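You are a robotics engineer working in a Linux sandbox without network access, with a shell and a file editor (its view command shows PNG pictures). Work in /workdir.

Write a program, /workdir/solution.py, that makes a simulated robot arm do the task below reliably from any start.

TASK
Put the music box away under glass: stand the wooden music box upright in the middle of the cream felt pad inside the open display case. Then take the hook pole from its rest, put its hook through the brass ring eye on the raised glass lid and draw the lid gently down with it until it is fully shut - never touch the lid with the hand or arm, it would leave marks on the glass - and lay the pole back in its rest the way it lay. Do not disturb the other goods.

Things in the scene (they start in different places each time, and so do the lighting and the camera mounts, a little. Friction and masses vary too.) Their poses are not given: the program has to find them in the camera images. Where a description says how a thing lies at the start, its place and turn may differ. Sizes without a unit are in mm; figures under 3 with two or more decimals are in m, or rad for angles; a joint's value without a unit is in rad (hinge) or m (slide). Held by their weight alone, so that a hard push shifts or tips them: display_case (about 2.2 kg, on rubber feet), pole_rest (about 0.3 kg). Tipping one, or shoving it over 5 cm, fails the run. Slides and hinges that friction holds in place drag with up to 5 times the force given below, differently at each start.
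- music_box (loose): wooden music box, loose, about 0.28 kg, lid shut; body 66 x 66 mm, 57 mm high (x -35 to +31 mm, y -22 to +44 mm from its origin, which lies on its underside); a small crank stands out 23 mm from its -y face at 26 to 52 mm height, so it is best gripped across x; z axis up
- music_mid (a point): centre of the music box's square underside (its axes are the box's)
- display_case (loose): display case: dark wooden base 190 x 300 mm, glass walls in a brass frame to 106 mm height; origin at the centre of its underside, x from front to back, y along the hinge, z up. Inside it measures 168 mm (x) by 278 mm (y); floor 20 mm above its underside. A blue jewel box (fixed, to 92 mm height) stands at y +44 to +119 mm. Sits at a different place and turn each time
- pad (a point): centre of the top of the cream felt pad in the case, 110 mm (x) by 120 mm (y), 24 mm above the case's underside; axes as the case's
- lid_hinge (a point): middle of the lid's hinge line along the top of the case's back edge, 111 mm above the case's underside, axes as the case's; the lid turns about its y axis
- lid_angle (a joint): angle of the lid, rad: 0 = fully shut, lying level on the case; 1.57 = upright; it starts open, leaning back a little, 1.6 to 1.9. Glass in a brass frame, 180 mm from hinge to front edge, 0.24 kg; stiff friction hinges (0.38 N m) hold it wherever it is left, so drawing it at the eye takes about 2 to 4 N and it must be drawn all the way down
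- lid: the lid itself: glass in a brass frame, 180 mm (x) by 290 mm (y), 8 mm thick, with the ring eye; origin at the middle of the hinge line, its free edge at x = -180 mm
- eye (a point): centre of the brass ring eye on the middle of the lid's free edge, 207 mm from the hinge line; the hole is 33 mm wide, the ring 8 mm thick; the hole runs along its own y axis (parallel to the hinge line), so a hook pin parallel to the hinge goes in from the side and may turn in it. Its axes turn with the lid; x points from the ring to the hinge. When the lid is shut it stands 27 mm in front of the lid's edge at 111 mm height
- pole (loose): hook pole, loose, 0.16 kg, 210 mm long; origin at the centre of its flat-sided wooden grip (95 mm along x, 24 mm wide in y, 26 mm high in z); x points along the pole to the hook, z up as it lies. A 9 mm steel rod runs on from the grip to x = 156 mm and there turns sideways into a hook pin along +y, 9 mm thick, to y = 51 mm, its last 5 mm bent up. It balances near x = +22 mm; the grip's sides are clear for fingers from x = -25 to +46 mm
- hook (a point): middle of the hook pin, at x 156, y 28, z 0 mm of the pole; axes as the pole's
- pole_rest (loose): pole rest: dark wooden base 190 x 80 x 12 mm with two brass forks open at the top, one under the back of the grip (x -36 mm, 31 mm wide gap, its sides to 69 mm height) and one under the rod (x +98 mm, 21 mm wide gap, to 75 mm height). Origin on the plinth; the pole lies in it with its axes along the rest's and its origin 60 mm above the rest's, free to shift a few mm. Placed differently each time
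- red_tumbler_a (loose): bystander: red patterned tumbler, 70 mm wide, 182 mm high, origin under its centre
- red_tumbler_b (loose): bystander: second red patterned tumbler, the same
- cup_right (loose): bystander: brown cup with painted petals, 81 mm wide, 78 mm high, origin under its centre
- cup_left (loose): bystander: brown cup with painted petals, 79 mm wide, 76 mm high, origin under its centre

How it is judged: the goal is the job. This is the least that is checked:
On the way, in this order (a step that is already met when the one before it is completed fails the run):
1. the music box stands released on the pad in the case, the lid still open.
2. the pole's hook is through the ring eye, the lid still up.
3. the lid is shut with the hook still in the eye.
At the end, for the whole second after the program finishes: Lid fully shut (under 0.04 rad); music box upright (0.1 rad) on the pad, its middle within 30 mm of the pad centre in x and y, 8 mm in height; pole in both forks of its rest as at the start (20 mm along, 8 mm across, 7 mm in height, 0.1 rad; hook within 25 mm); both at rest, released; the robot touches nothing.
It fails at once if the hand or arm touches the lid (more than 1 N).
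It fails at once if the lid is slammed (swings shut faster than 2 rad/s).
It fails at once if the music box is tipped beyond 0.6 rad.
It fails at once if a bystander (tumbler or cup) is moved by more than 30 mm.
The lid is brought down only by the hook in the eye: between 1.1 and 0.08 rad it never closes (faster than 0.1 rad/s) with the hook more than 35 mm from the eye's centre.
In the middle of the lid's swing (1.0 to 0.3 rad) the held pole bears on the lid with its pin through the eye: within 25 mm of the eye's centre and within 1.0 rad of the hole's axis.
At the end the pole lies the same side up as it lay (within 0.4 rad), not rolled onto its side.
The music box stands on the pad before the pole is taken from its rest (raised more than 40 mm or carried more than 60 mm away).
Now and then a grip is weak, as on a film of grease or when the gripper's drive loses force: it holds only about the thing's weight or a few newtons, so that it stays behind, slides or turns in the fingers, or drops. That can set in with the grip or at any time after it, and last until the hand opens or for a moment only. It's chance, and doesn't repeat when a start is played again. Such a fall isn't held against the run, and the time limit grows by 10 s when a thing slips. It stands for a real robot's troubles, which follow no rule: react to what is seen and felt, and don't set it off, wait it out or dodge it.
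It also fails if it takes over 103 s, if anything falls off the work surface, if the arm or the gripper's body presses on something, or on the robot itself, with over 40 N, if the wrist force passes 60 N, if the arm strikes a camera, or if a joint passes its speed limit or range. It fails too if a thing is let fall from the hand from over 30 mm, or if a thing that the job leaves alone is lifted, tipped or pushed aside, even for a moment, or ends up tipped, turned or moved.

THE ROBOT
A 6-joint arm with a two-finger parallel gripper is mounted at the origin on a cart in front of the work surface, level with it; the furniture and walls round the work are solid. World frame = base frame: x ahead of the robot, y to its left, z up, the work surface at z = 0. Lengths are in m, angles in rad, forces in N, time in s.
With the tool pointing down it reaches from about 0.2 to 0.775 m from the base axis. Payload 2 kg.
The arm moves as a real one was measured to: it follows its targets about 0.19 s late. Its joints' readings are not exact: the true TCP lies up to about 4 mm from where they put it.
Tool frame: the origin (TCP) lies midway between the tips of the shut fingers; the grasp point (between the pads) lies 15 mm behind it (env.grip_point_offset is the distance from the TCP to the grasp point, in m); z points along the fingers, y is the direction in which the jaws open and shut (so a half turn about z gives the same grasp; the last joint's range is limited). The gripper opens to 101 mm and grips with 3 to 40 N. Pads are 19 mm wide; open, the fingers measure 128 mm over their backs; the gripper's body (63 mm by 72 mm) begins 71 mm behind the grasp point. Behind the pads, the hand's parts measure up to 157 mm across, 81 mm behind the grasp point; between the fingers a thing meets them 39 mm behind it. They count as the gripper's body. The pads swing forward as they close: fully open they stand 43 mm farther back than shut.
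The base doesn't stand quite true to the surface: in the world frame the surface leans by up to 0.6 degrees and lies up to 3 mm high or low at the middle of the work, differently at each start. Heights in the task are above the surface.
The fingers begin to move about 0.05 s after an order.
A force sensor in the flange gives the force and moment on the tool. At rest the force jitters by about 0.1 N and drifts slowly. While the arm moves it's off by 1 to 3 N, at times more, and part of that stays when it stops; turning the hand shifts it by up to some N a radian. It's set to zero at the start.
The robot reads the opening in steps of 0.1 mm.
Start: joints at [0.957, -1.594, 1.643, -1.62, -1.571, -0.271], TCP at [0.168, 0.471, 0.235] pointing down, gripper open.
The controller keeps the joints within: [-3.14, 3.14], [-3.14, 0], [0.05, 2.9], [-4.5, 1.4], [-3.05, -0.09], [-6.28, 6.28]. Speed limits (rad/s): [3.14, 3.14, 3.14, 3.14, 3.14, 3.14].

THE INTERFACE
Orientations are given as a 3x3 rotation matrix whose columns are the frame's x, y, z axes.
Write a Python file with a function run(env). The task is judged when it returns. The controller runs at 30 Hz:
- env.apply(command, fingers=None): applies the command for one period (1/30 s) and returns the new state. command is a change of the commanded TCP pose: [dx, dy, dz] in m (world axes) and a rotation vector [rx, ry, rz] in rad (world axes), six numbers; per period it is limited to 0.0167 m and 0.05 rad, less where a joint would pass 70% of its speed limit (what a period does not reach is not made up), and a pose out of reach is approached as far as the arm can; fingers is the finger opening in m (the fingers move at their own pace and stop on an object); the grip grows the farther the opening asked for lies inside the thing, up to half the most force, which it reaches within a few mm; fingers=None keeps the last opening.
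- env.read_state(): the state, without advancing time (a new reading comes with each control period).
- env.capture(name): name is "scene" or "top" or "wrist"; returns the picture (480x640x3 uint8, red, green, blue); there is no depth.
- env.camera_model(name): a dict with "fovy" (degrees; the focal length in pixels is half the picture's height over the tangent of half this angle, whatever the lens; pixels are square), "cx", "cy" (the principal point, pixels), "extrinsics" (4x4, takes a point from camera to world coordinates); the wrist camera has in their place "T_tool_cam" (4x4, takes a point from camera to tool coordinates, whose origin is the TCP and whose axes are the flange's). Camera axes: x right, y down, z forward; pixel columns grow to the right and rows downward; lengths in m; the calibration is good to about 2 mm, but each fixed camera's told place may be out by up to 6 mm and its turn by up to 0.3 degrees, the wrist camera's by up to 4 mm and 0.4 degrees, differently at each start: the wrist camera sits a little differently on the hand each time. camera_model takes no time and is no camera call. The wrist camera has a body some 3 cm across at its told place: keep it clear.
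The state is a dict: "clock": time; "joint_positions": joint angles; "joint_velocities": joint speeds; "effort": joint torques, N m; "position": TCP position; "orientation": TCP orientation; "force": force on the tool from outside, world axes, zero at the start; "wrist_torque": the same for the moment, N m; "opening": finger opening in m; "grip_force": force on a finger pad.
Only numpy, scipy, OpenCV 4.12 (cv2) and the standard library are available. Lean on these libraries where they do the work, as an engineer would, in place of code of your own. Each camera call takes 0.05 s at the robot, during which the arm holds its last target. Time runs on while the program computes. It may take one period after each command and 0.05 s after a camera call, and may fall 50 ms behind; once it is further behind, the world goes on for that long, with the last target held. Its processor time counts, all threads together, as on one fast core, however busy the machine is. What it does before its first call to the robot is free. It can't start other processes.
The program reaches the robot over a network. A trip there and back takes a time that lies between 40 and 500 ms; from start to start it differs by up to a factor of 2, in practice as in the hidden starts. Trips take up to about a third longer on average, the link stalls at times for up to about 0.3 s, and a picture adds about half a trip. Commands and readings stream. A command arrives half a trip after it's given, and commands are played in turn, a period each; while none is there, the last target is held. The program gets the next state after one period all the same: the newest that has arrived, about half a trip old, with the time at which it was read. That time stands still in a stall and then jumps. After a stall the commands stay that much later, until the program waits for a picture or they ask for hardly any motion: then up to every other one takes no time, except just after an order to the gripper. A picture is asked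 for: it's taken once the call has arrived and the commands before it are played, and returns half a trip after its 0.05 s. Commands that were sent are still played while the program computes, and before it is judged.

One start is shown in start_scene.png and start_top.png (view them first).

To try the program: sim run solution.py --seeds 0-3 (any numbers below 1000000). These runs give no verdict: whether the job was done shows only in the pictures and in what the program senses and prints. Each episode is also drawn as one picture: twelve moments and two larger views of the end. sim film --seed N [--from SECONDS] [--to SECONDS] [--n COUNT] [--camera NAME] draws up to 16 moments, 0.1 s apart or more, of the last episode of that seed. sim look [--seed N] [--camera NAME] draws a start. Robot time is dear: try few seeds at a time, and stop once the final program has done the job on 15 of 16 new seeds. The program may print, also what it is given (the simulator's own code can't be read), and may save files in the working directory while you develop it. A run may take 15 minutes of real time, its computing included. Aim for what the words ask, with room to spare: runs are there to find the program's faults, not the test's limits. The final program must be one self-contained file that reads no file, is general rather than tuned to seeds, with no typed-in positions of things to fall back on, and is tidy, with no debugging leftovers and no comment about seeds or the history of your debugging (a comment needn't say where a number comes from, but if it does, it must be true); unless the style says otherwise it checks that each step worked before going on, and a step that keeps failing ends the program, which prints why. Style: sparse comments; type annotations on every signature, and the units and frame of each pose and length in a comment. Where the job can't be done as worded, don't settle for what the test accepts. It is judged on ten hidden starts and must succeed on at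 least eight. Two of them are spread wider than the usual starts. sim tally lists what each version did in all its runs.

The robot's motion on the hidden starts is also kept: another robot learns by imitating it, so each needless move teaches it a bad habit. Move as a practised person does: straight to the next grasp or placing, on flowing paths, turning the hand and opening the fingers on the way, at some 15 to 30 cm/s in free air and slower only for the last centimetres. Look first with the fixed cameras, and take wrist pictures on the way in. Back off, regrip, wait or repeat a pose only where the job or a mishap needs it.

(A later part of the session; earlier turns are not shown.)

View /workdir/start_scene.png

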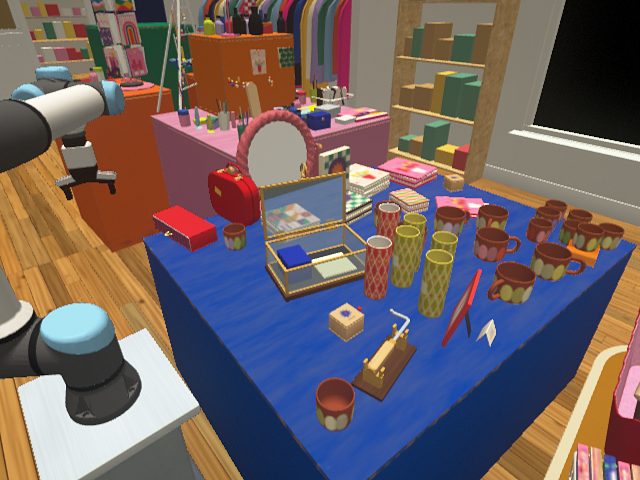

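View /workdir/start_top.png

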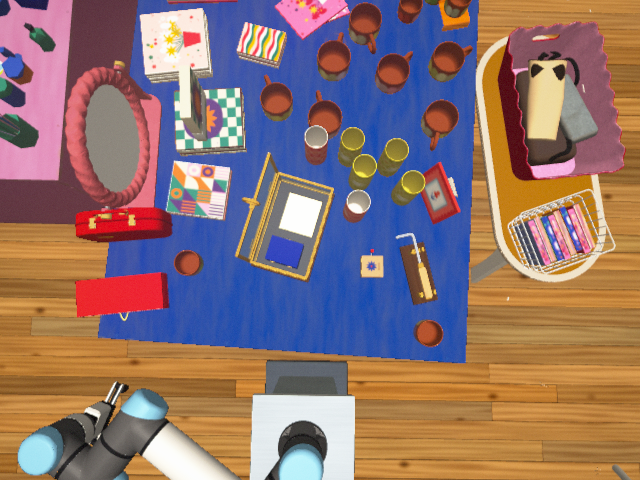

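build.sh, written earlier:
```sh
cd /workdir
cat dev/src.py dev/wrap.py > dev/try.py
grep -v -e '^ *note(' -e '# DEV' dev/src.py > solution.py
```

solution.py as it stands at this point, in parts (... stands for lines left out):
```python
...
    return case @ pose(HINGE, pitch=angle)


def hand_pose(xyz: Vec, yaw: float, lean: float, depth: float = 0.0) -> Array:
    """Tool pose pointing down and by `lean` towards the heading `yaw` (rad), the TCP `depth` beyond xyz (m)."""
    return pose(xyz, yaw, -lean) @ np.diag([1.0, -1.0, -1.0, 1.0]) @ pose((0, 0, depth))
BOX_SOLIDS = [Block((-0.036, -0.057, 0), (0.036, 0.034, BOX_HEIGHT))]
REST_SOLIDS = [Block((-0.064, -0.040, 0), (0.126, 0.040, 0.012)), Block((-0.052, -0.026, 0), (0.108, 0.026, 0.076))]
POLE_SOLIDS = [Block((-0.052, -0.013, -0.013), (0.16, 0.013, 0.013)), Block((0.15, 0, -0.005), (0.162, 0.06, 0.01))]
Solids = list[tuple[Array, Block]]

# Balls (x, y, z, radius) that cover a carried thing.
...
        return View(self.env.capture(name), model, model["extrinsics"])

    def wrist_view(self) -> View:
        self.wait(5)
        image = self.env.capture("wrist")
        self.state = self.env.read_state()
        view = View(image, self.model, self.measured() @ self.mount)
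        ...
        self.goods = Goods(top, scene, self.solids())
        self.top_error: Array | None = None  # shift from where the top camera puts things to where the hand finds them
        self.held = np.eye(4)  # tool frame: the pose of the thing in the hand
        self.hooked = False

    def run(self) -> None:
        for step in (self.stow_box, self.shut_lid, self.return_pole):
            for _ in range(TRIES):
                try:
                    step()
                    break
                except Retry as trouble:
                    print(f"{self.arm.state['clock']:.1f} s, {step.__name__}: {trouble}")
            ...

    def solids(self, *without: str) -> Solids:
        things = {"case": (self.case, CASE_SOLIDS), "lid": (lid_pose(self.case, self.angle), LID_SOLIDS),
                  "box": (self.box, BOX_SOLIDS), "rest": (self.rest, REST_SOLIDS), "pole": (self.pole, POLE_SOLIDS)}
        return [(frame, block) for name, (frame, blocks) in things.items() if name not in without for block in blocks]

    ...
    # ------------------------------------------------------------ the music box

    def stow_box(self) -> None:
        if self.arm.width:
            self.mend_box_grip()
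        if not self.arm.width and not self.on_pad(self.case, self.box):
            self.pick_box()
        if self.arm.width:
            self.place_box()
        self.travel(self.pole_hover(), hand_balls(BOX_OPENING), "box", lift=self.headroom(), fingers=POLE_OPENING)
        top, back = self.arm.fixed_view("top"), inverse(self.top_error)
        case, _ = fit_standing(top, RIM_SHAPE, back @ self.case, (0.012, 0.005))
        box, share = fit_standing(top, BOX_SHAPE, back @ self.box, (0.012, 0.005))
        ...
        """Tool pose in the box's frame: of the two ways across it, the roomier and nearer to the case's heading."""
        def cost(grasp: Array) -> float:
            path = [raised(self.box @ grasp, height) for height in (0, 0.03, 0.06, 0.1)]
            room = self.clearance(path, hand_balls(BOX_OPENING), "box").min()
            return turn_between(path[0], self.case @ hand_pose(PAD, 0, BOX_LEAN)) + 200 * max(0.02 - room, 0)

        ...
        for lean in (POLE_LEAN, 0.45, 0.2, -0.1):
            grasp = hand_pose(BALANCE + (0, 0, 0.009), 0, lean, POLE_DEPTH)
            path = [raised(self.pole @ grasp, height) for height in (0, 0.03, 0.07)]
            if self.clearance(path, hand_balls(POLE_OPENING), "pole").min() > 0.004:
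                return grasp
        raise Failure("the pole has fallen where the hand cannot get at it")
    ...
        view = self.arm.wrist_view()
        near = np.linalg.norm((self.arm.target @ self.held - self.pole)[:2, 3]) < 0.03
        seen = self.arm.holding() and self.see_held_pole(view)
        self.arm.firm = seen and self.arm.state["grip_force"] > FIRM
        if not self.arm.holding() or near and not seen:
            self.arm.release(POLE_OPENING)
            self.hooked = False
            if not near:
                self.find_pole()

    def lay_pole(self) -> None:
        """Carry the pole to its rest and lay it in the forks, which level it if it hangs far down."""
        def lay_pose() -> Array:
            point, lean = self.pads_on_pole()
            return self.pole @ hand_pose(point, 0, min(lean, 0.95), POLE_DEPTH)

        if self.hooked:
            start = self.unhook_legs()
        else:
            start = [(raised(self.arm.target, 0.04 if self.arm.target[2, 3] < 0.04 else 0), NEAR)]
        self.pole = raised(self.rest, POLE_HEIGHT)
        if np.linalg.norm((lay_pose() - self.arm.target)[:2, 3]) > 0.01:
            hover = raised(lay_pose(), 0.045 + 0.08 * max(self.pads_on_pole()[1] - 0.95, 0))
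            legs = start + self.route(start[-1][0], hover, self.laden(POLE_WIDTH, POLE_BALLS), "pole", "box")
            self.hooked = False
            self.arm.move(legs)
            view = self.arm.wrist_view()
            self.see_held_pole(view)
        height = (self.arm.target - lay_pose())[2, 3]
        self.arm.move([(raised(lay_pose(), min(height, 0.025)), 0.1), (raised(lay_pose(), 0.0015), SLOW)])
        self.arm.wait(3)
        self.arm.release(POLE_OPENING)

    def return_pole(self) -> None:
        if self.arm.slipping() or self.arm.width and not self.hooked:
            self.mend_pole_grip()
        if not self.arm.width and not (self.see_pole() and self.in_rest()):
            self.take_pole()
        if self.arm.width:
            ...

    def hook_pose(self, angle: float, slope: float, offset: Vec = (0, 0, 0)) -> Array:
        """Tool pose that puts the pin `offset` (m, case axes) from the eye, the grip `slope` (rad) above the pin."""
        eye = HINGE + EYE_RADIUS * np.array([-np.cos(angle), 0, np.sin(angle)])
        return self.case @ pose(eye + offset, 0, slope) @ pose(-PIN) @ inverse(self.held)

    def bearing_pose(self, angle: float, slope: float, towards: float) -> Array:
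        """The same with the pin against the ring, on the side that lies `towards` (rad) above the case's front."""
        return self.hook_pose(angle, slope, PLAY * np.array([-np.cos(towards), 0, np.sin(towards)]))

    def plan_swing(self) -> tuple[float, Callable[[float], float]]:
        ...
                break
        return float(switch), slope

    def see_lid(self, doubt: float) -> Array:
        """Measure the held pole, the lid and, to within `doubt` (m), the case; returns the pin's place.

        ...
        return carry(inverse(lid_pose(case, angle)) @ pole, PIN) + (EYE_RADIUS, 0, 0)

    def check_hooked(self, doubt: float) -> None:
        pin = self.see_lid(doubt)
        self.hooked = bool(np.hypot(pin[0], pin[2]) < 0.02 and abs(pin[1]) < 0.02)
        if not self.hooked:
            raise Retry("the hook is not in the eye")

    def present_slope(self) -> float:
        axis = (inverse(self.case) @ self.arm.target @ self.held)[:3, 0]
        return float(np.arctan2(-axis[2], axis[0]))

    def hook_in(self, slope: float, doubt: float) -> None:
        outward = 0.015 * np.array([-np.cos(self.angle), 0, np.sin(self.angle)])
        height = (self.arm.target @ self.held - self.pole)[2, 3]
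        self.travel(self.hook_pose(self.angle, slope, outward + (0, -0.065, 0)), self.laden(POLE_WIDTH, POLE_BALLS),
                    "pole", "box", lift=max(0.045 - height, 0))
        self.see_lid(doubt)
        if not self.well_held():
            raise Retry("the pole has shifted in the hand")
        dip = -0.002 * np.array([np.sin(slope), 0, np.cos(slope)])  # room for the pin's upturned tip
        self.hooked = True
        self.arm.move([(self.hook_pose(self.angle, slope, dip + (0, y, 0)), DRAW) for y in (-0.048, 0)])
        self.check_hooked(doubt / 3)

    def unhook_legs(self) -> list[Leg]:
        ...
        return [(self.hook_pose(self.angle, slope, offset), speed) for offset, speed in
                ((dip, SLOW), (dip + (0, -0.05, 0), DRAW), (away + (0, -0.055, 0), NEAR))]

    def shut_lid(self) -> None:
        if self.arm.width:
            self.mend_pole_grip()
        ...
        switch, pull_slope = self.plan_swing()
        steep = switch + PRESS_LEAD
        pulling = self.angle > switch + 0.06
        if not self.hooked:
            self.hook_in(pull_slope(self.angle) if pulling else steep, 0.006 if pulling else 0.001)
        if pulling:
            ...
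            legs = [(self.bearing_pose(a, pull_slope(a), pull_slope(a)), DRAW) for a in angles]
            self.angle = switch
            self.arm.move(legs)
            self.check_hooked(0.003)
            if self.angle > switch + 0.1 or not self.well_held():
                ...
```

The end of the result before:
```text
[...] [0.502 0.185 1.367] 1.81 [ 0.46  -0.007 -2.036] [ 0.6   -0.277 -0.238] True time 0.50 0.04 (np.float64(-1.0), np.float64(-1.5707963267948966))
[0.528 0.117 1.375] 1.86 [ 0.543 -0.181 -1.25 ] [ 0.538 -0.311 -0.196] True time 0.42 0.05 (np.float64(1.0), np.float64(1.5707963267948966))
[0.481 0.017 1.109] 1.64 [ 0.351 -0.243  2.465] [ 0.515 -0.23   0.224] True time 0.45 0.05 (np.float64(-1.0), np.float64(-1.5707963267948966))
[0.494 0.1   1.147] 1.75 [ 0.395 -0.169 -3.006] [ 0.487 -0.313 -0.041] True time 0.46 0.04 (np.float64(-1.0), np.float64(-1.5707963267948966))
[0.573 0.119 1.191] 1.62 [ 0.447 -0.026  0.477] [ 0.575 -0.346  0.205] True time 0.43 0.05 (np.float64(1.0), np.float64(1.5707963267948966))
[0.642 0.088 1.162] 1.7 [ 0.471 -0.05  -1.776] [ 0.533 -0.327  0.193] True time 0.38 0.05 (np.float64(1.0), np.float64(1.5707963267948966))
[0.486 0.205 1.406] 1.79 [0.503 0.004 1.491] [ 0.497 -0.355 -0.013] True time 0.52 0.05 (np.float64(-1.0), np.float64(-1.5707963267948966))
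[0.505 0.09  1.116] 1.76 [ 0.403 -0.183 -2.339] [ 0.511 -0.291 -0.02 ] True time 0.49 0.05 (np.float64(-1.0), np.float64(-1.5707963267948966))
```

```bash
cd /workdir; python3 - <<'E'
s=open('dev/src.py').read()
def rep(a,b,n=1):
    global s
    assert s.count(a)>=1,a
    s=s.replace(a,b)
rep("        self.hooked = False\n\n    def run","\n    def run")
rep('''        for step in (self.stow_box, self.shut_lid, self.return_pole):
            for _ in range(TRIES):
                try:
                    step()
''','''        for step, mend in ((self.stow_box, self.mend_box_grip), (self.shut_lid, self.mend_pole_grip),
                           (self.return_pole, self.mend_pole_grip)):
            for tried in range(TRIES):
                try:
                    if tried and self.arm.width:
                        mend()
                    step()
''')
rep('''        if self.arm.width:
            self.mend_box_grip()
''','')
rep('''        if self.arm.slipping() or self.arm.width and not self.hooked:
            self.mend_pole_grip()
''','')
rep('''        if self.arm.width:
            self.mend_pole_grip()
        if self.arm.width and self.hooked:
            self.see_lid(0.002)
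''','')
rep('''        self.arm.firm = seen and self.arm.state["grip_force"] > FIRM
        if not self.arm.holding() or near and not seen:
            self.arm.release(POLE_OPENING)
            self.hooked = False
            if not near:
                self.find_pole()
''','''        self.arm.firm = seen and self.arm.state["grip_force"] > FIRM
        if self.hooked():
            x, _, z = self.pin_from_hinge()
            self.angle = float(np.arctan2(z, -x)) + PLAY / EYE_RADIUS / 2
            self.measure_lid(view, 0.001)
        if not self.arm.holding() or near and not seen:
            self.arm.release(POLE_OPENING)
            if not near:
                self.find_pole()
''')
rep('''        if self.hooked:
            start = self.unhook_legs()
        else:
            start = [(raised(self.arm.target, 0.04 if self.arm.target[2, 3] < 0.04 else 0), NEAR)]
        self.pole = raised(self.rest, POLE_HEIGHT)
        if np.linalg.norm((lay_pose() - self.arm.target)[:2, 3]) > 0.01:
''','''        start = self.unhook_legs() if self.hooked() else [(self.arm.target, NEAR)]
        self.pole = raised(self.rest, POLE_HEIGHT)
        carried = self.arm.target @ self.held
        if np.any(np.abs(carry(inverse(self.pole), carry(carried, [BALANCE, PIN]))[:, 1] - (0, PIN[1])) > 0.006):
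''')
rep('''            legs = start + self.route(start[-1][0], hover, self.laden(POLE_WIDTH, POLE_BALLS), "pole", "box")
            self.hooked = False
            self.arm.move(legs)
            view = self.arm.wrist_view()
            self.see_held_pole(view)
''','''            self.arm.move(start + self.route(start[-1][0], hover, self.laden(POLE_WIDTH, POLE_BALLS), "pole"))
            self.see_held_pole(self.arm.wrist_view())
''')
rep('''        if np.any(np.abs(carry(inverse(self.pole), carry(carried, [BALANCE, PIN]))[:, 1] - (0, PIN[1])) > 0.006):
''','''        strays = carry(inverse(self.pole) @ carried, [BALANCE, PIN]) - [BALANCE, PIN]
        if np.any(np.abs(strays) > (0.02, 0.006, 0.1)):
''')
rep('''        carried = self.arm.target @ self.held
        strays = carry(inverse(self.pole) @ carried,''','''        strays = carry(inverse(self.pole) @ self.arm.target @ self.held,''')
a=s.index("    def see_lid(");b=s.index("    def present_slope")
s=s[:a]+'''    def pin_from_hinge(self) -> Array:
        """Where the held pole's pin is (m from the middle of the hinge, case axes)."""
        return carry(inverse(self.case) @ self.arm.target @ self.held, PIN) - HINGE

    def hooked(self) -> bool:
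        """Whether the pin is, at least in part, on the eye's arc."""
        x, y, z = self.pin_from_hinge()
        return bool(abs(np.hypot(x, z) - EYE_RADIUS) < 0.04 and abs(y) < 0.045 and z > -0.04)

    def measure_lid(self, view: View, doubt: float) -> bool:
        """Measure the lid's angle, and the pose of the case to within `doubt` (m)."""
        view.hide(self.arm.measured() @ self.held, POLE_BALLS)
        for guess in (self.angle, find_lid_angle(view, self.case, 0, 2.0)):
            case, angle, shares = fit_case(view, RIM_SHAPE, self.case, guess, doubt, min(doubt, 0.003))
            note('lid', guess, angle, case, self.case, shares, carry(inverse(lid_pose(case, angle)) @ self.arm.target @ self.held, PIN) + (EYE_RADIUS, 0, 0))
            if shares[1] > 0.35:
                self.case, self.angle = case, angle
                return True
        return False

    def see_hook_and_lid(self, doubt: float) -> None:
        view = self.arm.wrist_view()
        if not (self.see_held_pole(view) and self.measure_lid(view, doubt)):
            raise Retry("the hook and the lid are not both to be seen")

    def check_pin_in_eye(self, doubt: float) -> None:
        self.see_hook_and_lid(doubt)
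        if np.linalg.norm(self.pin_from_hinge() - EYE_RADIUS * outward(self.angle)) > 0.022:
            raise Retry("the hook is not in the eye")

'''+s[b:]
rep("self.check_hooked(","self.check_pin_in_eye(")
rep("        self.see_lid(doubt)\n        if not self.well","        self.see_hook_and_lid(doubt)\n        if not self.well")
rep("        self.hooked = True\n","")
rep("if not self.hooked:\n            self.hook_in","if not self.in_eye():\n            self.hook_in")
rep('''        if np.linalg.norm(self.pin_from_hinge() - EYE_RADIUS * outward(self.angle)) > 0.022:
''','''        if not self.in_eye():
''')
rep('''    def measure_lid(''','''    def in_eye(self) -> bool:
        return bool(np.linalg.norm(self.pin_from_hinge() - EYE_RADIUS * outward(self.angle)) < 0.022)

    def measure_lid(''')
rep('''def hand_pose(''','''def outward(angle: float) -> Array:
    """Unit vector (case axes) that points `angle` (rad) above the case's front, as the lid does."""
    return np.array([-np.cos(angle), 0, np.sin(angle)])


def hand_pose(''')
rep("EYE_RADIUS * np.array([-np.cos(angle), 0, np.sin(angle)])","EYE_RADIUS * outward(angle)")
rep("PLAY * np.array([-np.cos(towards), 0, np.sin(towards)])","PLAY * outward(towards)")
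a=s.index("    def hook_in(");b=s.index("    def shut_lid")
s=s[:a]+'''    def threading_pose(self, slope: float, aside: float, beyond: float = 0.0) -> Array:
        """Tool pose with the pin `aside` the eye and `beyond` it (m), a little low to clear its upturned tip."""
        offset = beyond * outward(max(self.angle, 1.0)) - (0, aside, 0) - 0.002 * outward(slope + np.pi / 2)
        return self.hook_pose(self.angle, slope, offset)

    def unhook_legs(self) -> list[Leg]:
        slope = self.present_slope()
        return [(self.threading_pose(slope, max(-self.pin_from_hinge()[1], 0)), SLOW),
                (self.threading_pose(slope, 0.05), DRAW), (self.threading_pose(slope, 0.055, 0.03), NEAR)]

    def hook_in(self, slope: float, doubt: float) -> None:
        height = (self.arm.target @ self.held - self.pole)[2, 3]
        start = self.unhook_legs() if self.hooked() else [(raised(self.arm.target, max(0.045 - height, 0)), 0.12)]
        beside = self.threading_pose(slope, 0.065, 0.015)
        self.arm.move(start + self.route(start[-1][0], beside, self.laden(POLE_WIDTH, POLE_BALLS), "pole"))
        self.see_hook_and_lid(doubt)
        if not self.well_held():
            raise Retry("the pole has shifted in the hand")
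        self.arm.move([(self.threading_pose(slope, aside), DRAW) for aside in (0.048, 0)])
        self.check_pin_in_eye(doubt / 3)

'''+s[b:]
rep('''        self.wait(5)
        image''','''        if np.linalg.norm((self.target - self.measured())[:3, 3]) > 0.0007:
            self.wait(5)
        image''')
rep('''"pole": (self.pole, POLE_SOLIDS)}''','''"pole": (self.pole, POLE_SOLIDS),
                  "table": (np.eye(4), TABLE_SOLIDS)}''')
rep("Solids = list","TABLE_SOLIDS = [Block((-1, -1, -0.1), (1, 1, 0))]\nSolids = list")
rep('''hand_balls(BOX_OPENING), "box").min()''','''hand_balls(BOX_OPENING), "box", "table").min()''')
rep('''hand_balls(POLE_OPENING), "pole").min()''','''hand_balls(POLE_OPENING), "pole", "table").min()''')
open('dev/src.py','w').write(s)
E
sh dev/build.sh; sim run dev/try.py --seeds 3-6
```

```text
seed 3: ran (39.34 s, 0.67 s of it while the program computed)
  peaks (forces smoothed over 0.04 s; joint_speed as a share of its limit): {'wrist_N': 14.09, 'joint_speed': 0.43}
  printed:
    0.2 calib [ 0.0011  0.0002 -0.0013 -0.0001 -0.      0.0006] 1.0
    1.2 boxroom 0.0363
    1.2 boxroom 0.0631
    1.2 route [ 0.     -0.06    0.15    0.0324  3.1   ]
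    4.7 box [ 0.543  -0.1594 -0.0043  0.447 ] [ 0.5405 -0.1651  0.      0.4282] 0.9062
    6.2 route [0.13   0.     0.15   0.0229 1.9935]
    8.7 heldbox [0.0004 0.0015 0.0015] 0.8276
    8.7 case [ 0.4769  0.1727 -0.0058  1.313 ] [0.478  0.1686 0.     1.307 ] [1.    0.875]
    10.4 route [0.     0.     0.15   0.0365 1.9667]
    13.3 on pad [ 0.0048 -0.0013  0.     -1.5803] 1.0
    13.7 rest [-0.0012  0.0015 -0.0055  0.011  -0.0003 -0.0008  0.0058] [0.7368 0.9362]
    15.3 swing 0.85 0.15
    15.4 route [0.04   0.     0.     0.0131 2.9915]
    18.4 held [-0.0001 -0.0001 -0.0001] 0.0044 [1. 1. 1.]
    18.4 lid 1.6209 1.663 [ 0.4768  0.1644 -0.008   1.3424] [ 0.4769  0.1727 -0.0058  1.313 ] [0.9    0.5581] [-0.0162 -0.0664 -0.003 ]
    20.0 held [-0.     -0.      0.0001] 0.0003 [1.     0.8125 1.    ]
    20.0 lid 1.663 1.6294 [ 0.478   0.1672 -0.0062  1.3317] [ 0.4768  0.1644 -0.008   1.3424] [1.     0.4043] [0.0039 0.0017 0.0048]
    22.9 held [ 0.0001  0.     -0.0004] 0.0025 [1.     0.8125 1.    ]
    22.9 lid 0.85 0.8476 [ 0.4766  0.1697 -0.007   1.3308] [ 0.478   0.1672 -0.0062  1.3317] [1.    0.383] [-0.0055 -0.0022 -0.0118]
    27.9 creep 1.0 [-0.1173 -0.0003  0.1005]
    29.1 held [-0.0004  0.      0.0013] 0.0113 [1.     0.8125 1.    ]
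    29.1 lid 0.0 0.024 [ 0.4766  0.1697 -0.007   1.3311] [ 0.4766  0.1697 -0.007   1.3308] [0.   0.25] [ 0.0023  0.0015 -0.0043]
    29.1 lid 0.0 0.024 [ 0.4766  0.1697 -0.007   1.3311] [ 0.4766  0.1697 -0.007   1.3308] [0.   0.25] [ 0.0023  0.0015 -0.0043]
    29.1 s, shut_lid: the hook and the lid are not both to be seen
    29.3 held [-0.0002 -0.      0.0006] 0.0025 [1.     0.8125 1.    ]
    29.3 lid 0.0332 0.0247 [ 0.4766  0.1697 -0.007   1.3322] [ 0.4766  0.1697 -0.007   1.3308] [0.   0.25] [ 0.0025  0.0017 -0.0042]
    29.3 lid 0.0 0.0246 [ 0.4766  0.1697 -0.007   1.3322] [ 0.4766  0.1697 -0.007   1.3308] [0.   0.25] [ 0.0025  0.0017 -0.0042]
    29.3 swing 0.85 0.15
    30.2 creep 1.0 [-0.117   0.      0.1014]
    31.3 held [-0.0001  0.      0.0003] 0.0013 [1.     0.8125 1.    ]
    31.3 lid 0.0 0.0 [ 0.4766  0.1697 -0.007   1.3308] [ 0.4766  0.1697 -0.007   1.3308] [0. 0.] [0.0001 0.     0.0001]
    31.3 lid 0.0 0.0 [ 0.4766  0.1697 -0.007   1.3308] [ 0.4766  0.1697 -0.007   1.3308] [0. 0.] [0.0001 0.     0.0001]
    31.3 s, shut_lid: the hook and the lid are not both to be seen
    31.5 held [-0.0001  0.      0.0001] 0.0006 [1.     0.8125 1.    ]
    31.5 lid 0.0298 0.0298 [ 0.4766  0.1697 -0.007   1.3308] [ 0.4766  0.1697 -0.007   1.3308] [0. 0.] [ 0.0003 -0.     -0.006 ]
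    31.5 lid 0.0 0.0 [ 0.4766  0.1697 -0.007   1.3308] [ 0.4766  0.1697 -0.007   1.3308] [0. 0.] [ 0.0002 -0.      0.0002]
    31.5 swing 0.85 0.15
    32.5 creep 1.0 [-0.1171 -0.0001  0.1014]
    33.5 held [-0.      0.      0.0002] 0.0007 [1.     0.8125 1.    ]
    33.5 lid 0.0 0.0 [ 0.4766  0.1697 -0.007   1.3308] [ 0.4766  0.1697 -0.007   1.3308] [0. 0.] [0.0001 0.     0.    ]
    33.5 lid 0.0 0.0 [ 0.4766  0.1697 -0.007   1.3308] [ 0.4766  0.1697 -0.007   1.3308] [0. 0.] [0.0001 0.     0.    ]
    33.5 s, shut_lid: the hook and the lid are not both to be seen
    33.8 held [-0.      0.      0.0001] 0.0005 [1.     0.8125 1.    ]
    33.8 lid 0.0294 0.0294 [ 0.4766  0.1697 -0.007   1.3308] [ 0.4766  0.1697 -0.007   1.3308] [0. 0.] [ 0.0002  0.     -0.006 ]
    33.8 lid 0.0 0.0 [ 0.4766  0.1697 -0.007   1.3308] [ 0.4766  0.1697 -0.007   1.3308] [0. 0.] [0.0001 0.     0.0001]
    33.8 swing 0.85 0.15
    34.7 creep 1.0 [-0.1171 -0.0001  0.1015]
    35.7 held [-0.      0.      0.0002] 0.0007 [1.     0.8125 1.    ]
    35.7 lid 0.0 0.0 [ 0.4766  0.1697 -0.007   1.3308] [ 0.4766  0.1697 -0.007   1.3308] [0. 0.] [ 0. -0.  0.]
    35.7 lid 0.0 0.0 [ 0.4766  0.1697 -0.007   1.3308] [ 0.4766  0.1697 -0.007   1.3308] [0. 0.] [ 0. -0.  0.]
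    35.7 s, shut_lid: the hook and the lid are not both to be seen
    36.0 held [-0.  0.  0.] 0.0004 [1.     0.8125 1.    ]
    36.0 lid 0.0292 0.0292 [ 0.4766  0.1697 -0.007   1.3308] [ 0.4766  0.1697 -0.007   1.3308] [0. 0.] [ 0.0001 -0.     -0.006 ]
    36.0 lid 0.0 0.0 [ 0.4766  0.1697 -0.007   1.3308] [ 0.4766  0.1697 -0.007   1.3308] [0. 0.] [ 0.     -0.      0.0001]
    36.0 swing 0.85 0.15
    36.9 creep 1.0 [-0.1171 -0.0001  0.1015]
    37.9 held [-0.      0.      0.0001] 0.0004 [1.     0.8125 1.    ]
    37.9 lid 0.0 0.0 [ 0.4766  0.1697 -0.007   1.3308] [ 0.4766  0.1697 -0.007   1.3308] [0. 0.] [0. 0. 0.]
    37.9 lid 0.0 0.0 [ 0.4766  0.1697 -0.007   1.3308] [ 0.4766  0.1697 -0.007   1.3308] [0. 0.] [0. 0. 0.]
    37.9 s, shut_lid: the hook and the lid are not both to be seen
    stopped: shut_lid failed 5 times
    /workdir/data/r_15032373.pkl
seed 4: ran (37.28 s, 0.49 s of it while the program computed)
  peaks (forces smoothed over 0.04 s; joint_speed as a share of its limit): {'wrist_N': 12.94, 'joint_speed': 0.38}
  printed:
    0.1 calib [ 0.0012  0.0001  0.0034  0.0002  0.     -0.0018] 1.0
    0.9 boxroom 0.0823
    0.9 boxroom 0.0481
    0.9 route [0.    0.    0.15  0.098 2.8  ]
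    4.0 box [ 0.4635 -0.1307  0.0029 -3.0187] [ 0.4558 -0.1259  0.     -3.0491] 0.9062
    5.4 route [0.13   0.     0.15   0.0369 1.8333]
    7.9 heldbox [-0.0006 -0.0011 -0.0034] 0.5652
    7.9 case [0.5103 0.184  0.0009 1.1381] [0.5138 0.1802 0.     1.1189] [0.9286 1.    ]
    9.6 route [0.     0.     0.15   0.0506 1.8667]
    12.2 on pad [0.0014 0.0037 0.     1.5664] 1.0
    12.6 rest [-0.001   0.0008 -0.0007  0.018   0.0043 -0.0002  0.0026] [0.7297 0.9787]
    14.1 swing 0.79 0.15
    14.2 route [0.19   0.     0.15   0.0131 3.1742]
    17.2 held [ 0.0002 -0.0004  0.0005] 0.0021 [0.8125 0.75   1.    ]
    17.2 lid 1.775 1.774 [ 0.5105  0.1811 -0.0017  1.1482] [0.5103 0.184  0.0009 1.1381] [0.8889 0.8049] [-0.0165 -0.0654  0.0027]
    18.8 held [-0.0001 -0.0001  0.0002] 0.0017 [1.     0.6875 1.    ]
    18.8 lid 1.774 1.7763 [ 0.5104  0.1799 -0.0007  1.1436] [ 0.5105  0.1811 -0.0017  1.1482] [1.     0.8723] [0.0024 0.0011 0.0017]
    22.1 held [ 0.0003 -0.     -0.0006] 0.0017 [1.     0.8125 1.    ]
    22.1 lid 0.79 0.7736 [ 0.5098  0.1823 -0.0002  1.1453] [ 0.5104  0.1799 -0.0007  1.1436] [0.9783 0.5652] [-0.0049 -0.0016 -0.0093]
    26.9 creep 1.0 [-0.1166 -0.0002  0.1004]
    27.9 held [-0.0006  0.0001  0.0015] 0.0072 [1.    0.875 1.   ]
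    27.9 lid 0.0 0.0 [ 0.5098  0.1823 -0.0002  1.1453] [ 0.5098  0.1823 -0.0002  1.1453] [0. 0.] [0.0016 0.0012 0.0008]
    27.9 lid 0.0 0.0 [ 0.5098  0.1823 -0.0002  1.1453] [ 0.5098  0.1823 -0.0002  1.1453] [0. 0.] [0.0016 0.0012 0.0008]
    27.9 s, shut_lid: the hook and the lid are not both to be seen
    28.1 held [-0.0003 -0.      0.0008] 0.003 [1.    0.875 1.   ]
    28.1 lid 0.0346 0.0501 [ 0.5098  0.1823 -0.0002  1.1453] [ 0.5098  0.1823 -0.0002  1.1453] [0.     0.0625] [ 0.002   0.0013 -0.0091]
    28.1 lid 0.0 0.0 [ 0.5098  0.1823 -0.0002  1.1453] [ 0.5098  0.1823 -0.0002  1.1453] [0. 0.] [0.0018 0.0013 0.0011]
    28.1 swing 0.85 0.15
    29.0 creep 1.0 [-0.117  -0.      0.1015]
    30.0 held [-0.0002  0.      0.0005] 0.0025 [1.     0.8125 1.    ]
    30.0 lid 0.0 0.0165 [ 0.5098  0.1823 -0.0002  1.1452] [ 0.5098  0.1823 -0.0002  1.1453] [0.   0.25] [ 0.0001  0.     -0.0033]
    30.0 lid 0.0 0.0165 [ 0.5098  0.1823 -0.0002  1.1452] [ 0.5098  0.1823 -0.0002  1.1453] [0.   0.25] [ 0.0001  0.     -0.0033]
    30.0 s, shut_lid: the hook and the lid are not both to be seen
    30.1 held [-0.0001  0.      0.0003] 0.0012 [1.     0.8125 1.    ]
    30.1 lid 0.0304 0.0163 [ 0.5098  0.1823 -0.0002  1.1452] [ 0.5098  0.1823 -0.0002  1.1453] [0.     0.1875] [ 0.0003  0.     -0.0031]
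    30.1 lid 0.0 0.016 [ 0.5098  0.1823 -0.0002  1.1452] [ 0.5098  0.1823 -0.0002  1.1453] [0.     0.1875] [ 0.0003  0.     -0.003 ]
    30.1 swing 0.85 0.15
    30.9 creep 1.0 [-0.1171 -0.0001  0.1017]
    31.9 held [-0.0001  0.      0.0003] 0.0013 [1.     0.8125 1.    ]
    31.9 lid 0.0 0.0169 [ 0.5098  0.1823 -0.0002  1.1452] [ 0.5098  0.1823 -0.0002  1.1453] [0.   0.25] [ 0.0001 -0.     -0.0034]
    31.9 lid 0.0 0.0169 [ 0.5098  0.1823 -0.0002  1.1452] [ 0.5098  0.1823 -0.0002  1.1453] [0.   0.25] [ 0.0001 -0.     -0.0034]
    31.9 s, shut_lid: the hook and the lid are not both to be seen
    32.1 held [-0.0001  0.0001  0.0002] 0.0012 [1.     0.8125 1.    ]
    32.1 lid 0.0298 0.0169 [ 0.5098  0.1823 -0.0002  1.1451] [ 0.5098  0.1823 -0.0002  1.1453] [0.     0.1875] [ 0.0001 -0.     -0.0033]
    32.1 lid 0.0 0.0167 [ 0.5098  0.1823 -0.0002  1.1451] [ 0.5098  0.1823 -0.0002  1.1453] [0.     0.1875] [ 0.0002 -0.     -0.0033]
    32.1 swing 0.85 0.15
    32.9 creep 1.0 [-0.1171 -0.0001  0.1018]
    33.9 held [-0.0001  0.      0.0002] 0.0005 [1.     0.8125 1.    ]
    33.9 lid 0.0 0.0193 [ 0.5098  0.1823 -0.0002  1.1434] [ 0.5098  0.1823 -0.0002  1.1453] [0.     0.1875] [ 0.0002 -0.0002 -0.0039]
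    33.9 lid 0.0 0.0193 [ 0.5098  0.1823 -0.0002  1.1434] [ 0.5098  0.1823 -0.0002  1.1453] [0.     0.1875] [ 0.0002 -0.0002 -0.0039]
    33.9 s, shut_lid: the hook and the lid are not both to be seen
    34.1 held [-0.0001  0.      0.0002] 0.0007 [1.     0.8125 1.    ]
    34.1 lid 0.0297 0.0146 [ 0.5081  0.182  -0.0002  1.1423] [ 0.5098  0.1823 -0.0002  1.1453] [0.     0.2353] [ 0.0011 -0.0017 -0.0028]
    34.1 lid 0.0 0.0171 [ 0.5098  0.1823 -0.0002  1.1451] [ 0.5098  0.1823 -0.0002  1.1453] [0.     0.1875] [ 0.0002 -0.     -0.0034]
    34.1 swing 0.85 0.15
    34.9 creep 1.0 [-0.1171 -0.0001  0.1018]
    35.9 held [-0.      0.      0.0001] 0.0007 [1.     0.8125 1.    ]
    35.9 lid 0.0 0.0175 [ 0.5098  0.1823 -0.0002  1.1453] [ 0.5098  0.1823 -0.0002  1.1453] [0.     0.1875] [ 0.     -0.     -0.0036]
    35.9 lid 0.0 0.0175 [ 0.5098  0.1823 -0.0002  1.1453] [ 0.5098  0.1823 -0.0002  1.1453] [0.     0.1875] [ 0.     -0.     -0.0036]
    35.9 s, shut_lid: the hook and the lid are not both to be seen
    stopped: shut_lid failed 5 times
    /workdir/data/r_15036146.pkl
seed 5: ran (39.05 s, 0.57 s of it while the program computed)
  peaks (forces smoothed over 0.04 s; joint_speed as a share of its limit): {'wrist_N': 12.98, 'joint_speed': 0.48}
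  printed:
    0.1 calib [ 0.0033  0.0011  0.0021 -0.0002 -0.      0.0033] 1.0
    1.0 boxroom 0.0482
    1.0 boxroom 0.08
    1.0 route [0.     0.     0.15   0.0823 2.8333]
    4.2 box [ 0.4107 -0.1655 -0.0031  0.9079] [ 0.407  -0.1633  0.      0.8812] 0.9062
    5.6 route [0.13   0.     0.15   0.0309 1.9333]
    8.1 heldbox [ 0.0001  0.0017 -0.0031] 0.6364
    8.1 case [ 0.5721  0.0979 -0.0021  1.2115] [0.5742 0.093  0.     1.1949] [0.9091 1.    ]
    9.8 route [0.     0.     0.15   0.0342 1.7333]
    12.4 on pad [ 0.0024 -0.0018  0.     -1.5721] 1.0
    12.8 rest [-0.0024  0.0018 -0.0053  0.0126  0.0078 -0.0011  0.0056] [0.7027 0.9787]
    14.3 swing 0.85 0.15
    14.4 route [ 0.04   -0.06    0.      0.0131  2.9017]
    17.1 held [ 0.0001 -0.     -0.0012] 0.012 [0.5625 0.8125 1.    ]
    17.1 lid 1.6024 1.5971 [ 0.5742  0.0981 -0.0024  1.2359] [ 0.5721  0.0979 -0.0021  1.2115] [0.8571 0.9535] [-0.014  -0.0662 -0.0005]
    18.7 held [ 0.     -0.0002  0.0001] 0.0041 [0.875  0.8125 1.    ]
    18.7 lid 1.5971 1.587 [ 0.573   0.0964 -0.0021  1.219 ] [ 0.5742  0.0981 -0.0024  1.2359] [1.     0.9574] [0.0026 0.0012 0.005 ]
    21.4 held [ 0.0001 -0.0001 -0.0004] 0.0031 [1.     0.8125 1.    ]
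    21.4 lid 0.85 0.8562 [ 0.5713  0.0966 -0.0035  1.2137] [ 0.573   0.0964 -0.0021  1.219 ] [1.    0.766] [-0.0043 -0.0022 -0.0114]
    26.8 creep 1.0 [-0.1173 -0.0003  0.099 ]
    27.9 held [-0.0005 -0.0001  0.0019] 0.0095 [0.9375 0.875  1.    ]
    27.9 lid 0.0 0.0 [ 0.5713  0.0966 -0.0035  1.2137] [ 0.5713  0.0966 -0.0035  1.2137] [0. 0.] [0.001  0.0011 0.0007]
    27.9 lid 0.0 0.0 [ 0.5713  0.0966 -0.0035  1.2137] [ 0.5713  0.0966 -0.0035  1.2137] [0. 0.] [0.001  0.0011 0.0007]
    27.9 s, shut_lid: the hook and the lid are not both to be seen
    28.1 held [-0.0002  0.      0.0006] 0.0025 [0.9375 0.875  1.    ]
    28.1 lid 0.0333 0.0401 [ 0.5713  0.0966 -0.0035  1.2138] [ 0.5713  0.0966 -0.0035  1.2137] [0.    0.125] [ 0.0014  0.0012 -0.0074]
    28.1 lid 0.0 0.0 [ 0.5713  0.0966 -0.0035  1.2137] [ 0.5713  0.0966 -0.0035  1.2137] [0. 0.] [0.0012 0.0012 0.0009]
    28.1 swing 0.85 0.15
    29.4 creep 1.0 [-0.117  -0.0001  0.1001]
    30.4 held [-0.0001  0.      0.0003] 0.0013 [1.     0.8125 1.    ]
    30.4 lid 0.0 0.0 [ 0.5713  0.0966 -0.0035  1.2137] [ 0.5713  0.0966 -0.0035  1.2137] [0. 0.] [0.0001 0.     0.0001]
    30.4 lid 0.03 0.0438 [ 0.5713  0.0966 -0.0035  1.2137] [ 0.5713  0.0966 -0.0035  1.2137] [0.     0.0625] [ 0.0003  0.     -0.0089]
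    30.4 s, shut_lid: the hook and the lid are not both to be seen
    30.6 held [-0.0001  0.0001  0.0002] 0.0009 [1.     0.8125 1.    ]
    30.6 lid 0.03 0.0807 [ 0.5713  0.0966 -0.0035  1.2137] [ 0.5713  0.0966 -0.0035  1.2137] [0.     0.0625] [ 0.0009  0.     -0.0165]
    30.6 lid 0.0 0.0 [ 0.5713  0.0966 -0.0035  1.2137] [ 0.5713  0.0966 -0.0035  1.2137] [0. 0.] [0.0002 0.     0.0002]
    30.6 swing 0.85 0.15
    31.8 creep 1.0 [-0.1171 -0.0001  0.1003]
    32.8 held [-0.0001  0.0001  0.0002] 0.001 [1.     0.8125 1.    ]
    32.8 lid 0.0 0.0 [ 0.5713  0.0966 -0.0035  1.2137] [ 0.5713  0.0966 -0.0035  1.2137] [0. 0.] [ 0.0001 -0.      0.0001]
    32.8 lid 0.0 0.0 [ 0.5713  0.0966 -0.0035  1.2137] [ 0.5713  0.0966 -0.0035  1.2137] [0. 0.] [ 0.0001 -0.      0.0001]
    32.8 s, shut_lid: the hook and the lid are not both to be seen
    33.0 held [-0.0001  0.      0.0002] 0.0008 [1.     0.8125 1.    ]
    33.0 lid 0.0298 0.0441 [ 0.5713  0.0966 -0.0035  1.2137] [ 0.5713  0.0966 -0.0035  1.2137] [0.     0.0625] [ 0.0004 -0.     -0.009 ]
    33.0 lid 0.015 0.015 [ 0.5713  0.0966 -0.0035  1.2137] [ 0.5713  0.0966 -0.0035  1.2137] [0. 0.] [ 0.0002 -0.     -0.0029]
    33.0 swing 0.85 0.15
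    34.1 creep 1.0 [-0.1171 -0.0001  0.1004]
    35.2 held [-0.      0.0001  0.0001] 0.0008 [1.     0.8125 1.    ]
    35.2 lid 0.0 0.0 [ 0.5713  0.0966 -0.0035  1.2137] [ 0.5713  0.0966 -0.0035  1.2137] [0. 0.] [-0. -0.  0.]
    35.2 lid 0.015 0.015 [ 0.5713  0.0966 -0.0035  1.2137] [ 0.5713  0.0966 -0.0035  1.2137] [0. 0.] [ 0.     -0.     -0.0031]
    35.2 s, shut_lid: the hook and the lid are not both to be seen
    35.4 held [-0.0001 -0.      0.0002] 0.001 [1.     0.8125 1.    ]
    35.4 lid 0.0295 0.0432 [ 0.5713  0.0966 -0.0035  1.2137] [ 0.5713  0.0966 -0.0035  1.2137] [0.     0.0625] [ 0.0003 -0.     -0.0089]
    35.4 lid 0.015 0.015 [ 0.5713  0.0966 -0.0035  1.2137] [ 0.5713  0.0966 -0.0035  1.2137] [0. 0.] [ 0.0001 -0.     -0.003 ]
    35.4 swing 0.85 0.15
    36.5 creep 1.0 [-0.1171 -0.0001  0.1005]
    37.6 held [-0.      0.      0.0001] 0.0005 [1.     0.8125 1.    ]
    37.6 lid 0.0 0.0 [ 0.5713  0.0966 -0.0035  1.2137] [ 0.5713  0.0966 -0.0035  1.2137] [0. 0.] [0. 0. 0.]
    37.6 lid 0.015 0.015 [ 0.5713  0.0966 -0.0035  1.2137] [ 0.5713  0.0966 -0.0035  1.2137] [0. 0.] [ 0.0001  0.     -0.0031]
    37.6 s, shut_lid: the hook and the lid are not both to be seen
    stopped: shut_lid failed 5 times
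    /workdir/data/r_15034896.pkl
seed 6: ran (43.71 s, 0.55 s of it while the program computed)
  peaks (forces smoothed over 0.04 s; joint_speed as a share of its limit): {'wrist_N': 14.39, 'joint_speed': 0.36}
  printed:
    0.2 calib [ 0.0008  0.0013 -0.0027  0.0001 -0.     -0.002 ] 1.0
    0.9 boxroom 0.0149
    0.9 boxroom 0.0393
    0.9 route [0.     0.     0.15   0.0747 2.7   ]
    4.3 box [ 0.4217 -0.1037  0.0028  1.7476] [ 0.4199 -0.1051  0.      1.7338] 0.9062
    5.7 route [0.13   0.     0.15   0.0365 1.7333]
    6.0 s, stow_box: the grip gave way
    6.5 heldbox [ 0.      0.0001 -0.0148] 0.75
    6.7 boxroom 0.016
    6.7 boxroom 0.0388
    6.7 route [0.     0.     0.15   0.0931 0.4667]
    8.1 box [ 0.4217 -0.1039  0.0024  1.7482] [ 0.4217 -0.1037  0.0028  1.7476] 0.9062
    9.5 route [0.13   0.     0.15   0.0364 1.7333]
    12.0 heldbox [-0.0002  0.     -0.001 ] 0.75
    12.0 case [0.5431 0.1319 0.0011 1.2483] [0.5431 0.1291 0.     1.2317] [1. 1.]
    13.7 route [0.     0.     0.15   0.0489 1.5667]
    16.1 on pad [0.0023 0.0009 0.     1.577 ] 1.0
    16.6 rest [-0.0012  0.0016 -0.0019  0.0098  0.001  -0.0005  0.0029] [0.7368 1.    ]
    18.3 swing 0.85 0.15
    18.3 route [0.19   0.     0.15   0.0131 3.1578]
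    21.4 held [ 0.0003 -0.0006  0.0003] 0.0043 [0.8125 1.     1.    ]
    21.4 lid 1.8929 1.8875 [ 0.544   0.1309 -0.0015  1.2537] [0.5431 0.1319 0.0011 1.2483] [1.     0.8462] [-0.0168 -0.0652  0.0016]
    23.1 held [-0.0001  0.      0.0004] 0.005 [1.     0.8125 1.    ]
    23.1 lid 1.8875 1.8792 [ 0.543   0.1297 -0.0007  1.2401] [ 0.544   0.1309 -0.0015  1.2537] [0.8571 0.9149] [0.0024 0.0016 0.0046]
    26.6 held [ 0.0003  0.     -0.0008] 0.0069 [1.   0.75 1.  ]
    26.6 lid 0.85 0.8352 [ 0.5425  0.1308 -0.0002  1.242 ] [ 0.543   0.1297 -0.0007  1.2401] [1.    0.766] [-0.0041 -0.001  -0.0089]
    31.8 creep 1.0 [-0.1173 -0.0003  0.0997]
    33.0 held [-0.0007  0.0002  0.0022] 0.0085 [1.     0.8125 1.    ]
    33.0 lid 0.0 0.0 [ 0.5425  0.1308 -0.0002  1.242 ] [ 0.5425  0.1308 -0.0002  1.242 ] [0. 0.] [0.0014 0.0012 0.0009]
    33.0 lid 0.0 0.0 [ 0.5425  0.1308 -0.0002  1.242 ] [ 0.5425  0.1308 -0.0002  1.242 ] [0. 0.] [0.0014 0.0012 0.0009]
    33.0 s, shut_lid: the hook and the lid are not both to be seen
    33.2 held [-0.0003  0.      0.0008] 0.0033 [1.     0.8125 1.    ]
    33.2 lid 0.0348 0.0438 [ 0.5425  0.1308 -0.0002  1.2417] [ 0.5425  0.1308 -0.0002  1.242 ] [0.    0.125] [ 0.0019  0.0012 -0.0078]
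    33.2 lid 0.0 0.0 [ 0.5425  0.1308 -0.0002  1.242 ] [ 0.5425  0.1308 -0.0002  1.242 ] [0. 0.] [0.0017 0.0012 0.0012]
    33.2 swing 0.85 0.15
    34.3 creep 1.0 [-0.117  -0.0001  0.1009]
    35.4 held [-0.0002  0.      0.0005] 0.002 [1.    0.875 1.   ]
    35.4 lid 0.0 0.0 [ 0.5425  0.1308 -0.0002  1.242 ] [ 0.5425  0.1308 -0.0002  1.242 ] [0. 0.] [0.0002 0.     0.0002]
    35.4 lid 0.0 0.0 [ 0.5425  0.1308 -0.0002  1.242 ] [ 0.5425  0.1308 -0.0002  1.242 ] [0. 0.] [0.0002 0.     0.0002]
    35.4 s, shut_lid: the hook and the lid are not both to be seen
    35.6 held [-0.0001  0.0001  0.0004] 0.0015 [1.     0.8125 1.    ]
    35.6 lid 0.0305 0.0448 [ 0.5425  0.1308 -0.0002  1.2421] [ 0.5425  0.1308 -0.0002  1.242 ] [0.    0.125] [ 0.0005  0.     -0.0089]
    35.6 lid 0.0 0.0 [ 0.5425  0.1308 -0.0002  1.242 ] [ 0.5425  0.1308 -0.0002  1.242 ] [0. 0.] [0.0003 0.     0.0003]
    35.6 swing 0.85 0.15
    36.6 creep 1.0 [-0.1171 -0.0001  0.1011]
    37.7 held [-0.0001  0.0001  0.0003] 0.0014 [1.    0.875 1.   ]
    37.7 lid 0.0 0.0 [ 0.5425  0.1308 -0.0002  1.242 ] [ 0.5425  0.1308 -0.0002  1.242 ] [0. 0.] [0.0001 0.     0.0001]
    37.7 lid 0.0 0.0 [ 0.5425  0.1308 -0.0002  1.242 ] [ 0.5425  0.1308 -0.0002  1.242 ] [0. 0.] [0.0001 0.     0.0001]
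    37.7 s, shut_lid: the hook and the lid are not both to be seen
    38.0 held [-0.0001  0.0001  0.0002] 0.0009 [1.    0.875 1.   ]
    38.0 lid 0.0297 0.0456 [ 0.5425  0.1308 -0.0002  1.2417] [ 0.5425  0.1308 -0.0002  1.242 ] [0.    0.125] [ 0.0003 -0.     -0.0093]
    38.0 lid 0.0 0.0 [ 0.5425  0.1308 -0.0002  1.242 ] [ 0.5425  0.1308 -0.0002  1.242 ] [0. 0.] [ 0.0001 -0.      0.0001]
    38.0 swing 0.85 0.15
    38.9 creep 1.0 [-0.1171 -0.      0.1013]
    40.0 held [-0.0001  0.0001  0.0002] 0.0007 [1.    0.875 1.   ]
    40.0 lid 0.0 0.0 [ 0.5425  0.1308 -0.0002  1.242 ] [ 0.5425  0.1308 -0.0002  1.242 ] [0. 0.] [ 0.0001 -0.      0.0001]
    40.0 lid 0.0 0.0 [ 0.5425  0.1308 -0.0002  1.242 ] [ 0.5425  0.1308 -0.0002  1.242 ] [0. 0.] [ 0.0001 -0.      0.0001]
    40.0 s, shut_lid: the hook and the lid are not both to be seen
    40.2 held [-0.0001  0.      0.0002] 0.0007 [1.    0.875 1.   ]
    40.2 lid 0.0296 0.0446 [ 0.5425  0.1308 -0.0002  1.2417] [ 0.5425  0.1308 -0.0002  1.242 ] [0.    0.125] [ 0.0003 -0.     -0.0091]
    40.2 lid 0.0 0.0 [ 0.5425  0.1308 -0.0002  1.242 ] [ 0.5425  0.1308 -0.0002  1.242 ] [0. 0.] [0.0001 0.     0.0001]
    40.2 swing 0.85 0.15
    41.2 creep 1.0 [-0.1171 -0.0001  0.1014]
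    42.3 held [-0.0001  0.      0.0001] 0.0006 [1.    0.875 1.   ]
    42.3 lid 0.0 0.0 [ 0.5425  0.1308 -0.0002  1.242 ] [ 0.5425  0.1308 -0.0002  1.242 ] [0. 0.] [ 0. -0.  0.]
    42.3 lid 0.0 0.0 [ 0.5425  0.1308 -0.0002  1.242 ] [ 0.5425  0.1308 -0.0002  1.242 ] [0. 0.] [ 0. -0.  0.]
    42.3 s, shut_lid: the hook and the lid are not both to be seen
    stopped: shut_lid failed 5 times
    /workdir/data/r_15049964.pkl
seed 3 drawn, picture: /workdir/pics/film_27_3.png
seed 4 drawn, picture: /workdir/pics/film_27_4.png
seed 5 drawn, picture: /workdir/pics/film_27_5.png
seed 6 drawn, picture: /workdir/pics/film_27_6.png
4 run
```

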